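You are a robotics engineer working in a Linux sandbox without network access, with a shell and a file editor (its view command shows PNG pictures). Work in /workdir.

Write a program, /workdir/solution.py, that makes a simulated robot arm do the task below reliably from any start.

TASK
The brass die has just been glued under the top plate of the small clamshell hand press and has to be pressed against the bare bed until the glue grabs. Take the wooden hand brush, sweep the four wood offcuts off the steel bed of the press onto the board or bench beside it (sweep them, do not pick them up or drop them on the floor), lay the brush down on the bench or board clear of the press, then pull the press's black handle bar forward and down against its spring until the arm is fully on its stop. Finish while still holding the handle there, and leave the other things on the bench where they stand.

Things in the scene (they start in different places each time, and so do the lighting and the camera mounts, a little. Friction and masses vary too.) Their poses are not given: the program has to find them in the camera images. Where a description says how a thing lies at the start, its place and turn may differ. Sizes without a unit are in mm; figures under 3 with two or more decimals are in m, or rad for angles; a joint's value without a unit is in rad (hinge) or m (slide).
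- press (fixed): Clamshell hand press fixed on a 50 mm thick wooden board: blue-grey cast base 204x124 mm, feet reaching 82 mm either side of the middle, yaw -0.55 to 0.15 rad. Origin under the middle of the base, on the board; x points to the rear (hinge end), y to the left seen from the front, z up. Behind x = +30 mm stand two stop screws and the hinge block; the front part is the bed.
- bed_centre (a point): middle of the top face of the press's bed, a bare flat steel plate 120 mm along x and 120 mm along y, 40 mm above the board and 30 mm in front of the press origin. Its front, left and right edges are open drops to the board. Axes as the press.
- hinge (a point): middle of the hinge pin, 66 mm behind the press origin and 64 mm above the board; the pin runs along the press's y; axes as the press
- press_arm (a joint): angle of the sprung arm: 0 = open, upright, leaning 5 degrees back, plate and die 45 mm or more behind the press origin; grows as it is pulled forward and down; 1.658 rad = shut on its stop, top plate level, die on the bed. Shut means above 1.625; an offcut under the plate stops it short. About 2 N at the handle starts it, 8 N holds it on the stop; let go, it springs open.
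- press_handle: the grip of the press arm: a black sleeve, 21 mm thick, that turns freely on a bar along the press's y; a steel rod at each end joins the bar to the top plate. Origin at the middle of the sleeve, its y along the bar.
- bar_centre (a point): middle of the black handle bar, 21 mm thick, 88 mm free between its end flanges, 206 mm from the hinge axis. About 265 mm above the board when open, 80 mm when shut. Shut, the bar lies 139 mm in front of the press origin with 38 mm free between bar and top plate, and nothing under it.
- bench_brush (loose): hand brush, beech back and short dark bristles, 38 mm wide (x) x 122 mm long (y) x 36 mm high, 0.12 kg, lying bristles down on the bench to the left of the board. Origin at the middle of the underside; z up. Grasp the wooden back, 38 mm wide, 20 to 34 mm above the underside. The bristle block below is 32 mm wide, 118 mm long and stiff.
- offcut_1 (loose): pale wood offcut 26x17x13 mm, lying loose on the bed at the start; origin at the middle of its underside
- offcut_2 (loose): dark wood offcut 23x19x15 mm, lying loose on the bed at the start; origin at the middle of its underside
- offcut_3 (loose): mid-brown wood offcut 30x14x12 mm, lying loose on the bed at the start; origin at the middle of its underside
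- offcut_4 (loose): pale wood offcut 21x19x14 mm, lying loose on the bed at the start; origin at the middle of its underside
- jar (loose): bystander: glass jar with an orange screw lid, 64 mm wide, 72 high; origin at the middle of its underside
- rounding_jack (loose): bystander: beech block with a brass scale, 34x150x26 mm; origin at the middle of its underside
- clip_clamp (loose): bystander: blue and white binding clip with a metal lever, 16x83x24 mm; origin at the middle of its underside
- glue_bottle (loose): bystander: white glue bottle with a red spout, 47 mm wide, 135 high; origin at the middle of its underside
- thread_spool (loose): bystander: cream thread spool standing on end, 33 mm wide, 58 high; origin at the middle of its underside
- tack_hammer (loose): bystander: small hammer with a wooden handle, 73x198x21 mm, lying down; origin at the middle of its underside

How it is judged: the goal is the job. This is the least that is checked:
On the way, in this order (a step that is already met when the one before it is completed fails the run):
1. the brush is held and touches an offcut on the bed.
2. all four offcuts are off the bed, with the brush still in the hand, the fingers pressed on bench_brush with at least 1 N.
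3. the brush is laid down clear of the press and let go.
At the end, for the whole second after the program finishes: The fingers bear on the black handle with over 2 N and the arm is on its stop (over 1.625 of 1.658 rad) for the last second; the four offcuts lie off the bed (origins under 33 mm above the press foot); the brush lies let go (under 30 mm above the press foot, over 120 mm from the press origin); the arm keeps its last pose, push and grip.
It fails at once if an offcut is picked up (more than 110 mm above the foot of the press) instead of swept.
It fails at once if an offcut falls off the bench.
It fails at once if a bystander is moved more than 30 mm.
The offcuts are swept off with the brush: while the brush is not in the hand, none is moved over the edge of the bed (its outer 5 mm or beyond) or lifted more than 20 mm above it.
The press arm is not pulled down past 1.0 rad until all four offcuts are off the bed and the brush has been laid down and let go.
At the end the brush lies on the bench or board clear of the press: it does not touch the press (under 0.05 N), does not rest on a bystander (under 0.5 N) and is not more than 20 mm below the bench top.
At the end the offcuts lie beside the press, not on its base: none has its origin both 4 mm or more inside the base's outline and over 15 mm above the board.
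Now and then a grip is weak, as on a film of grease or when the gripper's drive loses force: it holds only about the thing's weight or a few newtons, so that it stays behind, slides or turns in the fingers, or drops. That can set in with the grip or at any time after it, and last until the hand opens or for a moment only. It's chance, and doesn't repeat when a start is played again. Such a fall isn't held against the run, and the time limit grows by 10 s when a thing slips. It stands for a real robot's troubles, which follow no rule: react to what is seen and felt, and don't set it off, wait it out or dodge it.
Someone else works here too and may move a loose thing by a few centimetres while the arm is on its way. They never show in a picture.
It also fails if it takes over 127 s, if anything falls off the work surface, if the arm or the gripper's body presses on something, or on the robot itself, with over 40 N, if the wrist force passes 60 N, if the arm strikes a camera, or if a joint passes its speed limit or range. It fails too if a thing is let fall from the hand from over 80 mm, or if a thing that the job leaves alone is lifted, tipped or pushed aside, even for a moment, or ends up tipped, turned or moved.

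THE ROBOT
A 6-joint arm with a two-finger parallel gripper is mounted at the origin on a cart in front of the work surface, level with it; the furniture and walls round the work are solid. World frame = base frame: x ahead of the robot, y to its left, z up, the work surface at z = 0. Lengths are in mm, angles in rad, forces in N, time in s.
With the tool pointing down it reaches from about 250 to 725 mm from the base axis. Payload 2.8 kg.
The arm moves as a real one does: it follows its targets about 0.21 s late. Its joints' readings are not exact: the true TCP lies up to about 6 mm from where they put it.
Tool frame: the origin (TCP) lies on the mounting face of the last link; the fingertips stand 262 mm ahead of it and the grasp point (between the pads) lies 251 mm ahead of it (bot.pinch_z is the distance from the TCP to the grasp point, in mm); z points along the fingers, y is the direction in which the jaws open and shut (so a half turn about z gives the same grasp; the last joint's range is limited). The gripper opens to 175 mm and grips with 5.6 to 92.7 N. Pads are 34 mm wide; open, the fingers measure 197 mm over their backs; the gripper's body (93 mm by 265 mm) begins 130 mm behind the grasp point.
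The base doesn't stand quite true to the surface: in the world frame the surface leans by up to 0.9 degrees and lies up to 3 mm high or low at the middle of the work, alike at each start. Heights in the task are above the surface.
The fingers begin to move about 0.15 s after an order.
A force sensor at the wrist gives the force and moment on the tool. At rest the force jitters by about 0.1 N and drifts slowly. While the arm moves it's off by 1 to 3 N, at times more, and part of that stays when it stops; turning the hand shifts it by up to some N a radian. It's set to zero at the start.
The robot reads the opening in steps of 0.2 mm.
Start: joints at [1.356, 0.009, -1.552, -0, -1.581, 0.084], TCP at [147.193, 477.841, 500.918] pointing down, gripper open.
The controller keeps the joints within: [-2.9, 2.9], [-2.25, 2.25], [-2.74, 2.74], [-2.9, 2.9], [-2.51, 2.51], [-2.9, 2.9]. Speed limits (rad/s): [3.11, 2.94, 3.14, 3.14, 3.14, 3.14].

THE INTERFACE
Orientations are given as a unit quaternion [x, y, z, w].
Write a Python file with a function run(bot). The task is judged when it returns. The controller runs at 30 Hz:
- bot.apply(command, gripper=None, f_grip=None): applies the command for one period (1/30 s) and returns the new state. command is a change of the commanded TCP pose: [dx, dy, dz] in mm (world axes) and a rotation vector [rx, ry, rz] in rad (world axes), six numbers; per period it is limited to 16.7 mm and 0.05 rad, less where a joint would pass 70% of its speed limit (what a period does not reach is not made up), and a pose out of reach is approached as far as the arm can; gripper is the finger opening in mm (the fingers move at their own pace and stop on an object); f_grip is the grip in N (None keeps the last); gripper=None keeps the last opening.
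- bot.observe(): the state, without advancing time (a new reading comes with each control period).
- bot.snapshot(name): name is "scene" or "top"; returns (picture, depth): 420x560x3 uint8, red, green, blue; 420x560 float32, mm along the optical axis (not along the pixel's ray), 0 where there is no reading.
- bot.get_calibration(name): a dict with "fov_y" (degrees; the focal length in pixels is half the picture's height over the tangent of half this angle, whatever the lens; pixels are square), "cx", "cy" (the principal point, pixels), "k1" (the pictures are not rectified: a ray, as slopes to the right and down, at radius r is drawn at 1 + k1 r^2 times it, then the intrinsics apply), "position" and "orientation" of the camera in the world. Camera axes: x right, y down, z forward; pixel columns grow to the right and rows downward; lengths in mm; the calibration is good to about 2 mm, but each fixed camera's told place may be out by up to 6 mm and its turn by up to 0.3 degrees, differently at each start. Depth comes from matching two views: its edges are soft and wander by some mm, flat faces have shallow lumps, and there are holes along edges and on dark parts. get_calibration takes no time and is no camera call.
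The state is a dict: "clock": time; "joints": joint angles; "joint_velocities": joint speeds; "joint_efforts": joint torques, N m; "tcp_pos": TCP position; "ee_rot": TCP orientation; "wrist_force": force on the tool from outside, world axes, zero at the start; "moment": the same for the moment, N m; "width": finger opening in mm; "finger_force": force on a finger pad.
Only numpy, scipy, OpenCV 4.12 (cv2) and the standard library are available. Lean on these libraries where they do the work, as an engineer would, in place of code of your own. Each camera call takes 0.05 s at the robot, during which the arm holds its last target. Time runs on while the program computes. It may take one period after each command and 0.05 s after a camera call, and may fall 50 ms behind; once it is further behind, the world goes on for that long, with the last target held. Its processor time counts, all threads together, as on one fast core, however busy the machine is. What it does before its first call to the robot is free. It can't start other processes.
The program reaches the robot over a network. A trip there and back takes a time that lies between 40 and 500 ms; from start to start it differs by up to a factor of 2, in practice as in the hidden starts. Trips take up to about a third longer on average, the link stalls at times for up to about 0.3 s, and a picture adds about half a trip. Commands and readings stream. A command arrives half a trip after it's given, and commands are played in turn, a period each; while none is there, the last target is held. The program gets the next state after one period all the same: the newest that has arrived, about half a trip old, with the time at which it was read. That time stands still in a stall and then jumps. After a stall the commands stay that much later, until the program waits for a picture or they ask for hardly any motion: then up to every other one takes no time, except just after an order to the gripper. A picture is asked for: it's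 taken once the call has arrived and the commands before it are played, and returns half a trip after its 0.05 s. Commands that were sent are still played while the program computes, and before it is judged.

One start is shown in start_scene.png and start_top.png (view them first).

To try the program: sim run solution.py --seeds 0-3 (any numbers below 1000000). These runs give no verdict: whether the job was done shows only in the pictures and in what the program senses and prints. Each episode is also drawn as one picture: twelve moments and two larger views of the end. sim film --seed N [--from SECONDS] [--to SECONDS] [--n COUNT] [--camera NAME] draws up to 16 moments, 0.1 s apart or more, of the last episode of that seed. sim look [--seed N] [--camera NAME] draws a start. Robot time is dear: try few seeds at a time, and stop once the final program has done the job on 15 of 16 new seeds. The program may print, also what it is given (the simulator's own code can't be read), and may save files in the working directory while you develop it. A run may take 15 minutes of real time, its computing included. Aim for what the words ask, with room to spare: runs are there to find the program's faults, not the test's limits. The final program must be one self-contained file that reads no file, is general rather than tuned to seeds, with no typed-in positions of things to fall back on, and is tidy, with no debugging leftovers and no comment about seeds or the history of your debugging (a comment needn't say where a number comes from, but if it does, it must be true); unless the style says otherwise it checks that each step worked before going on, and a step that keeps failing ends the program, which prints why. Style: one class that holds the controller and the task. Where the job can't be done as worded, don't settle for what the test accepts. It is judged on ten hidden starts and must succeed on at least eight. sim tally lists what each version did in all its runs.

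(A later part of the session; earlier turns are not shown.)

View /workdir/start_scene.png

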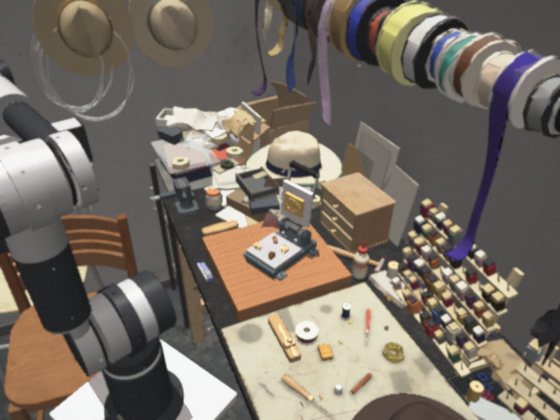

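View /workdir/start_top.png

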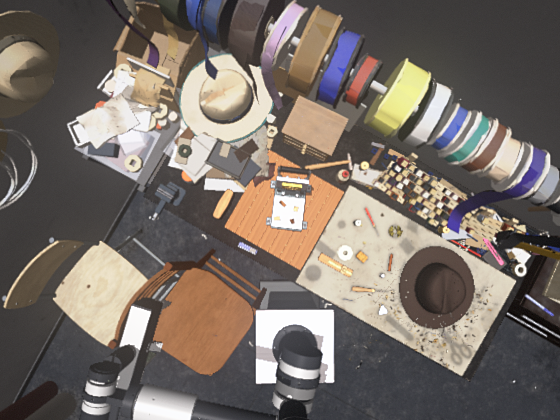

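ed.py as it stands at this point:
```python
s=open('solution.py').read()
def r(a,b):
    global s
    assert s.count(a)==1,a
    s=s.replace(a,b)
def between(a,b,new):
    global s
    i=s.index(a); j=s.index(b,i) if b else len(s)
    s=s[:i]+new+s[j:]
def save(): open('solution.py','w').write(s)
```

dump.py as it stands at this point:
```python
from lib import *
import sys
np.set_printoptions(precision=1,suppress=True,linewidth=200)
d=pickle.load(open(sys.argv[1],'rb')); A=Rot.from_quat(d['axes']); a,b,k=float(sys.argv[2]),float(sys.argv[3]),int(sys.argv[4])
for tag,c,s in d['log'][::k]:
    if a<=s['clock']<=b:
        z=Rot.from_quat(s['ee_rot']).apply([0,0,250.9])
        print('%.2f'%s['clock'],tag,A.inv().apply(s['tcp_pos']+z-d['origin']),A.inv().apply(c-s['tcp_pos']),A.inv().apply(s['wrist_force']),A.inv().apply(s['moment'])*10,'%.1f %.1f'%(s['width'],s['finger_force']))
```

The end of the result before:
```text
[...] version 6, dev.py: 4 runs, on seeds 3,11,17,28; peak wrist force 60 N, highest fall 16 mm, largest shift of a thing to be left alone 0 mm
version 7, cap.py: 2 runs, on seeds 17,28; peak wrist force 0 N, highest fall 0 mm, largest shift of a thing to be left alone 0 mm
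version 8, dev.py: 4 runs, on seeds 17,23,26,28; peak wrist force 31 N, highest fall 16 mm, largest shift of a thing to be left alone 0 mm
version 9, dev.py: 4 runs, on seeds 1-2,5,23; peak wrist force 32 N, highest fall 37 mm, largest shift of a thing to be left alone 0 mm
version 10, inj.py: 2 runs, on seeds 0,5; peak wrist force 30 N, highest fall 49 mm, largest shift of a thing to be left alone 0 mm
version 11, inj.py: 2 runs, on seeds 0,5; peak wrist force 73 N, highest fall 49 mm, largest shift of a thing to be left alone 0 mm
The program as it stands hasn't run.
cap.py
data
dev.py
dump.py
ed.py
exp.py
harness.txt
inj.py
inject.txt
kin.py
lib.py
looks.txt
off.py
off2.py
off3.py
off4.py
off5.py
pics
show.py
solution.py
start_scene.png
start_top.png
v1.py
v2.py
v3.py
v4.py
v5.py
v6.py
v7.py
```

```bash
cd /workdir; cp solution.py v8.py; python3 - <<'E'
from ed import *
r('''BRUSH_GRIP, HANDLE_GRIP = 22.0, 35.0
''','''BRUSH_GRIP, HANDLE_GRIP = 22.0, 35.0
CENTRING_GRIP = 14.0                                         # while one finger alone may bear on the bar
''')
r('''        print("resting clearance", clearance.max())
''','')
r('''        print(f"touch moves the press by {distance:+.1f} mm along {'xyz'[axis]}")
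''','')
r('''                print("found", seen)
''','''                if level == BENCH_Z and seen.xy[1] < 0:              # it is never carried over there
                    seen.score = 0.0
''')
r('''        print("same", along, across, seen.yaw - brush.yaw, seen.score)
''','')
r('''            print("plan", place - brush.xy, yaw, opening, lean)
''','')
r('''        print("draw", place - here, self.clutter_gap(here, yaw))
''','')
r('''        print(f"brush in hand: score {brush.score:.2f}, shift {brush.xy - self.target[:2]} mm {brush.yaw:.2f}")
''','')
r('''            print("drop", drop)
''','')
r('''        print("stroke", start, end)
''','')
r('''        print("lay", self.lower_brush(BENCH_Z), self.brush_drop)
''','''        self.lower_brush(BENCH_Z)
''')
r('''        print("laid", self.brush)
''','')
r('''return self.state["width"] > 8 and self.state["finger_force"] > 0.1''','''return 8 < self.state["width"] < BRUSH_WIDTH + 12 and self.state["finger_force"] > 0.1''')
r('''        if not self.close_fingers(BAR_THICK, HANDLE_GRIP):
''','''        if not all(self.close_fingers(BAR_THICK, grip) for grip in (CENTRING_GRIP, HANDLE_GRIP)):
''')
r(''' N", spring, short, self.pivot - HANDLE_PIVOT, self.force)''',''' N")''')
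r('''gripper=BAR_THICK + 16, f_grip=HANDLE_GRIP)''','''gripper=BAR_THICK + 16, f_grip=CENTRING_GRIP)''')
save()
E
cat solution.py harness.txt inject.txt > inj.py; sim run inj.py --seeds 0,5
```

```text
seed 0: ran (115.13 s, 0.97 s of it while the program computed)
  peaks (forces smoothed over 0.04 s; joint_speed as a share of its limit): {'wrist_N': 27.4, 'joint_speed': 0.39}
  printed:
     38.5 INJECT board drop [-39.19 108.07  94.57]
     39.0 clear_bed: the grip on the brush gave way
     98.6 INJECT handle weak [-136.03   -0.89   81.94]
     99.0 pull_handle: the grip on the handle gave way
    110.9 the arm is on its stop, held with 17 N
    ['survey 0', 'feel_press 1', 'locate_brush 19', 'take_brush 21', 'gauge_brush 30', 'sweep 38', 'recover_brush 39', 'locate_brush 41', 'take_brush 45', 'gauge_brush 55', 'sweep 64', 'lay_brush 74', 'take_handle 84', 'pull_handle 88', 'recover_handle 99', 'pull_handle 101']
    112.3 END [-4.94 -1.77 17.76] 20.592 35.01969337463379
    data/run_36302.pkl
seed 5: stopped at 85.59 s: the force at the wrist passed 60 N (85.59 s, 0.77 s of it while the program computed)
  peaks (forces smoothed over 0.04 s; joint_speed as a share of its limit): {'wrist_N': 60.03, 'joint_speed': 0.38}
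  printed:
     45.8 INJECT mid-sweep [-51.56  44.74  70.93]
     46.5 clear_bed: the grip on the brush gave way
     84.4 INJECT handle wide [-83.3    1.37 199.04]
     85.0 pull_handle: the grip on the handle gave way
    ['survey 0', 'feel_press 2', 'locate_brush 20', 'take_brush 22', 'gauge_brush 32', 'sweep 41', 'recover_brush 46', 'locate_brush 48', 'take_brush 52', 'lay_brush 63', 'take_handle 73', 'pull_handle 78', 'recover_handle 85']
    data/run_35614.pkl
seed 0 drawn, picture: /workdir/pics/film_35_0.png
seed 5 drawn, picture: /workdir/pics/film_35_5.png
2 run
```

```bash
cd /workdir; python3 dump.py data/run_35614.pkl 84.2 85.7 1; python3 dump.py data/run_36302.pkl 98.4 103 3
```

```text
84.22 pull_handle [-76.5   1.4 206.2] [-30.8   0.4 -41. ] [12.4  5.  -7. ] [ 12.9 -15.5   5.2] 20.6 35.0
84.26 pull_handle [-78.2   1.4 204.5] [-30.2   0.4 -41.2] [12.   4.7 -6.6] [ 12.6 -15.6   5.2] 20.6 35.0
84.29 pull_handle [-79.9   1.4 202.7] [-29.6   0.4 -41.4] [11.8  5.  -6.5] [ 12.5 -15.9   5.1] 20.6 35.0
84.33 pull_handle [-81.6   1.4 200.9] [-29.    0.4 -41.6] [11.5  5.  -5.8] [ 12.  -16.    4.9] 20.6 35.0
84.36 pull_handle [-83.3   1.4 199. ] [-28.4   0.4 -41.8] [11.6  4.9 -5.1] [ 12.1 -16.1   4.7] 20.6 35.0
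84.39 pull_handle [-84.9   1.4 197.2] [-27.8   0.5 -41.9] [11.7  4.3 -4.9] [ 11.8 -16.2   4.8] 20.6 35.0
84.40 pull_handle [-85.4   1.4 196.7] [-28.4   0.5 -43.5] [11.5  4.5 -4.7] [ 11.7 -15.9   4.7] 20.6 35.0
84.42 pull_handle [-86.6   1.4 195.4] [-28.1   0.5 -44.1] [11.5  4.2 -4.4] [ 11.3 -16.1   4.5] 20.6 35.0
84.46 pull_handle [-88.2   1.4 193.5] [-27.5   0.5 -44.1] [11.1  3.9 -4.1] [ 11.2 -16.1   4.6] 20.6 35.0
84.49 pull_handle [-89.7   1.4 191.6] [-26.8   0.5 -44.2] [11.3  4.2 -3.5] [ 11.1 -16.1   4.4] 20.6 35.0
84.53 pull_handle [-91.3   1.4 189.7] [-26.1   0.5 -44.3] [11.   4.4 -3.3] [ 10.7 -16.3   4.4] 20.6 35.0
84.56 pull_handle [-92.8   1.4 187.8] [-25.5   0.5 -44.3] [10.6  4.2 -3. ] [ 10.4 -16.    4.1] 20.6 35.0
84.62 pull_handle [-95.7   1.4 183.9] [-23.4   0.5 -42.4] [ 9.3  3.4 -2.1] [  9.5 -15.2   3.8] 20.6 35.0
84.66 pull_handle [-97.2   1.4 182. ] [-22.7   0.5 -42.3] [ 9.2  3.5 -1.2] [  9.5 -15.1   3.7] 20.6 35.0
84.69 pull_handle [-98.6   1.4 180. ] [-22.1   0.5 -42.3] [ 8.8  3.4 -1.2] [  8.9 -14.7   3.6] 20.6 35.0
84.72 pull_handle [-99.9   1.4 178.1] [-21.5   0.5 -42.2] [ 8.4  3.2 -0.4] [  8.5 -14.4   3.5] 20.6 35.0
84.75 pull_handle [-101.     1.4  176.6] [-21.2   0.5 -42.5] [ 8.4  3.5 -0.5] [  8.5 -14.    3.4] 20.6 35.0
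84.77 pull_handle [-101.6    1.4  175.6] [-21.3   0.5 -43.4] [8.6 3.3 0.2] [  8.4 -13.9   3.3] 20.6 35.0
84.80 pull_handle [-102.9    1.4  173.6] [-20.7   0.4 -43.2] [8.  3.1 0.5] [  8.  -13.4   3.1] 20.6 35.0
84.83 pull_handle [-104.2    1.4  171.6] [-20.    0.4 -43.1] [7.6 2.9 0.7] [  7.6 -12.9   2.8] 20.6 35.0
84.87 pull_handle [-105.5    1.4  169.6] [-19.4   0.4 -42.9] [7.6 2.5 0.9] [  7.4 -12.5   2.8] 20.6 35.0
84.90 pull_handle [-106.7    1.4  167.6] [-18.8   0.4 -42.6] [7.2 2.3 1.9] [  6.8 -12.    2.6] 20.6 35.0
84.94 pull_handle [-108.2    1.4  165.2] [-17.9   0.4 -41.9] [6.3 2.1 2.3] [  6.3 -11.1   2.4] 20.6 35.0
84.97 pull_handle [-109.3    1.4  163.2] [-17.3   0.4 -41.6] [5.5 2.3 2.4] [  6.3 -10.8   2.3] 20.6 35.0
85.01 pull_handle [-110.5    1.4  161.2] [-16.7   0.4 -41.3] [5.6 2.3 2.6] [  6.  -10.3   2.1] 20.6 35.0
85.04 pull_handle [-111.7    1.4  159.1] [-16.1   0.4 -41. ] [3.2 1.9 2.9] [ 5.6 -7.   2.4] 23.6 3.5
85.08 recover_handle [-112.9    1.4  157.1] [-15.5   0.3 -40.6] [2.9 1.6 3.3] [ 4.8 -5.7  2.1] 29.2 3.2
85.10 recover_handle [-113.7    1.4  155.5] [-14.7   0.3 -39.1] [1.4 0.8 4.5] [ 3.4 -4.7  1.3] 34.5 3.1
85.12 recover_handle [-114.3    1.4  154.5] [-14.2   0.3 -38.1] [1.2 1.  4.1] [ 2.6 -4.3  1. ] 38.2 3.1
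85.12 recover_handle [-114.6    1.4  154. ] [-13.9   0.3 -37.5] [1.1 0.8 3.6] [ 2.3 -4.   0.8] 40.1 2.9
85.18 recover_handle [-116.5    1.4  150.1] [-12.2   0.3 -33.7] [1.5 0.2 4. ] [ 1.  -4.   0.2] 54.1 2.9
85.22 recover_handle [-117.5    1.3  147.8] [-11.2   0.3 -31.5] [1.4 0.6 3.5] [ 0.8 -3.8 -0.2] 62.6 2.9
85.25 recover_handle [-118.4    1.3  145.6] [-10.4   0.3 -29.4] [ 1.4 -0.   3.8] [ 0.4 -3.7 -0.5] 70.8 2.9
85.28 recover_handle [-119.1    1.3  144. ] [ -9.7   0.2 -27.7] [ 0.9 -0.2  4.1] [-0.2 -3.4 -0.6] 77.2 2.8
85.28 recover_handle [-119.1    1.3  144. ] [ -9.6   0.2 -27.5] [ 0.9 -0.2  4.1] [-0.2 -3.4 -0.6] 77.2 2.8
85.31 recover_handle [-120.     1.3  141.9] [ -8.7   0.2 -25.1] [ 1.1 -0.2  3.8] [-0.4 -3.1 -0.8] 85.6 2.8
98.50 pull_handle [-136.    -0.9   82.2] [-0.9  0.3 -2.8] [1.3 1.7 7.8] [1.5 0.9 2.9] 20.6 35.0
98.60 pull_handle [-136.    -0.9   82. ] [-0.9  0.3 -2.8] [1.4 1.9 7.7] [1.4 0.8 3. ] 20.6 35.0
98.68 pull_handle [-136.    -0.9   81.8] [-0.9  0.3 -2.8] [1.2 1.6 7.7] [1.5 0.9 3.1] 20.6 35.0
98.78 pull_handle [-136.1   -0.9   81.6] [-0.9  0.3 -2.8] [1.2 1.6 7.8] [1.3 1.  3. ] 20.6 35.0
98.89 pull_handle [-136.1   -0.9   81.4] [-0.9  0.3 -2.8] [1.1 1.6 7.8] [1.3 1.  3. ] 20.6 35.0
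98.98 pull_handle [-136.1   -0.9   81.2] [-0.9  0.3 -2.8] [1.  1.6 7.7] [1.4 1.  2.9] 20.6 35.0
99.08 recover_handle [-134.8   -0.9   81.8] [-1.4  0.2 -3.1] [11.5  1.9  6.6] [  2.6 -21.8   1.9] 24.3 5.6
99.18 recover_handle [-134.8   -0.9   81.5] [-1.3  0.2 -2.9] [11.7  2.1  6.4] [  2.8 -20.9   2.3] 31.4 5.6
99.31 recover_handle [-134.8   -0.9   81.2] [-1.3  0.2 -2.5] [11.7  1.9  5.8] [  3.  -20.3   2.4] 36.5 5.6
99.40 recover_handle [-134.9   -0.9   81. ] [-1.1  0.3 -1.2] [11.9  2.3  5.5] [  3.3 -20.2   2.6] 39.6 5.6
99.50 recover_handle [-134.9   -0.9   80.7] [-0.8  0.3  1.2] [11.8  2.6  5.3] [  3.5 -19.9   2.8] 42.1 5.6
99.55 recover_handle [-133.1   -0.9   81.7] [-1.   0.4  3.9] [36.6 -0.6  1.5] [ -3.2 -73.3  -1.4] 23.4 16.4
99.65 recover_handle [-133.8   -0.9   81.1] [-0.2  0.5  7.8] [10.7  1.9  6. ] [  2.7 -18.6   2.1] 34.2 5.2
99.78 recover_handle [-133.8   -0.9   81.1] [ 0.3  0.6 11.6] [12.6  2.2  5.2] [  3.4 -22.2   2.5] 37.0 6.0
99.91 recover_handle [-133.8   -0.9   81.1] [ 0.9  0.7 15.4] [12.9  2.1  5.1] [  3.2 -22.4   2.3] 37.1 6.1
99.99 recover_handle [-133.8   -0.9   81.3] [ 1.4  0.8 18.8] [12.9  2.3  4.9] [  3.4 -22.2   2.2] 37.1 6.1
100.08 recover_handle [-133.7   -1.    82.8] [ 1.7  0.7 20.3] [13.6  2.3  4.5] [  3.1 -23.    1.9] 37.1 6.2
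100.17 recover_handle [-133.6   -0.9   85.2] [ 2.   0.6 20.1] [13.2  1.2  3.9] [  1.6 -22.7   0.9] 37.1 6.2
100.22 recover_handle [-133.6   -0.9   87.1] [ 2.   0.5 19.3] [12.8  1.1  4.6] [  0.8 -22.3   0.4] 37.1 6.1
100.29 recover_handle [-133.4   -0.9   89.4] [ 1.8  0.5 17. ] [12.8  0.6  4.6] [  0.  -21.6   0. ] 37.1 5.9
100.45 recover_handle [-132.6   -0.8   95.1] [ 1.1  0.3 11.4] [11.9  0.   4. ] [ -1.2 -20.5  -0.8] 37.1 5.7
100.57 recover_handle [-132.1   -0.8   98.9] [0.5 0.2 7.6] [11.4  0.3  4.5] [ -1.9 -19.7  -1.2] 37.1 5.5
100.64 recover_handle [-131.9   -0.7  100.9] [0.2 0.2 5.5] [11.6 -0.4  4.3] [ -2.3 -19.5  -1.3] 37.1 5.4
100.72 recover_handle [-131.6   -0.7  102.6] [0.  0.1 3.8] [11.5 -0.8  4.5] [ -2.7 -19.1  -1.5] 37.1 5.3
100.84 recover_handle [-131.5   -0.7  103.9] [-0.2  0.1  2.5] [11.7 -0.4  4.1] [ -2.7 -18.8  -1.5] 37.1 5.2
100.96 recover_handle [-131.4   -0.7  104.3] [-0.2  0.1  2.1] [11.4 -0.4  4.1] [ -2.4 -18.5  -1.5] 37.1 5.2
101.06 pull_handle [-131.4   -0.7  104.5] [-0.2  0.1  1.9] [11.4 -0.4  4.1] [ -2.5 -18.5  -1.4] 37.1 5.2
101.17 pull_handle [-131.4   -0.7  104.5] [-0.2  0.1  1.9] [11.5 -0.5  4. ] [ -2.4 -18.4  -1.5] 37.1 5.2
101.30 pull_handle [-131.4   -0.7  104.6] [-0.2  0.1  1.8] [11.6 -0.5  4. ] [ -2.3 -18.3  -1.3] 37.1 5.2
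101.39 pull_handle [-131.4   -0.7  104.6] [-0.2  0.1  1.8] [11.5 -0.5  4.1] [ -2.2 -18.3  -1.3] 37.1 5.2
101.51 pull_handle [-131.4   -0.7  104.6] [-0.2  0.1  1.8] [11.5 -0.5  4.1] [ -2.3 -18.4  -1.3] 37.1 5.2
101.61 pull_handle [-131.4   -0.7  104.6] [-0.2  0.1  1.8] [11.5 -0.4  4. ] [ -2.2 -18.4  -1.3] 37.1 5.2
101.65 pull_handle [-131.4   -0.7  104.6] [-0.2  0.1  1.8] [11.6 -0.4  4. ] [ -2.4 -18.3  -1.3] 37.1 5.2
101.75 pull_handle [-131.2   -0.7  104.7] [-0.4  0.1  1.8] [25.9  1.7  2.4] [  1.8 -45.7   0.8] 28.7 10.0
101.90 pull_handle [-131.1   -0.7  104.7] [-0.5  0.1  1.7] [17.2  0.8  3.4] [ -0.3 -32.5   0.1] 20.7 14.0
101.93 pull_handle [-131.1   -0.7  104.7] [-0.5  0.1  1.7] [17.3  0.6  3.2] [ -0.3 -32.5   0.2] 20.7 14.0
102.03 pull_handle [-131.1   -0.7  104.7] [-0.5  0.1  1.7] [17.2  0.9  3.2] [ -0.2 -32.5   0.1] 20.7 14.0
102.18 pull_handle [-131.1   -0.7  104.7] [-0.5  0.1  1.7] [17.2  0.6  3.3] [ -0.1 -32.4   0.1] 20.7 14.0
102.22 pull_handle [-131.1   -0.7  104.7] [-0.5  0.1  1.7] [17.3  0.7  3.3] [ -0.2 -32.6   0.1] 20.7 14.0
102.33 pull_handle [-131.1   -0.7  104.7] [-0.5  0.1  1.7] [17.2  0.7  3.2] [ -0.2 -32.5   0.1] 20.7 14.0
102.50 pull_handle [-131.1   -0.7  104.7] [-0.5  0.1  1.7] [17.3  0.7  3.4] [ -0.3 -32.4   0. ] 20.7 14.0
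102.60 pull_handle [-131.1   -0.7  104.8] [-0.5  0.1  1.7] [18.2  0.7  3.1] [ -0.1 -34.6   0.2] 20.6 35.0
102.68 pull_handle [-131.1   -0.7  104.7] [-0.5  0.1  1.7] [18.2  0.6  3.1] [ -0.3 -34.6   0.1] 20.6 35.0
102.79 pull_handle [-131.1   -0.7  104.7] [-0.1 -0.   1.6] [18.2  0.8  3. ] [ -0.1 -34.7   0.1] 20.6 35.0
102.88 pull_handle [-131.1   -0.7  104.8] [ 0.3 -0.2  1.1] [18.3  0.7  3. ] [ -0.  -34.6   0.2] 20.6 35.0
102.98 pull_handle [-131.1   -0.7  104.7] [ 0.5 -0.3  0.2] [18.3  0.7  3. ] [ -0.1 -34.5   0.3] 20.6 35.0
```

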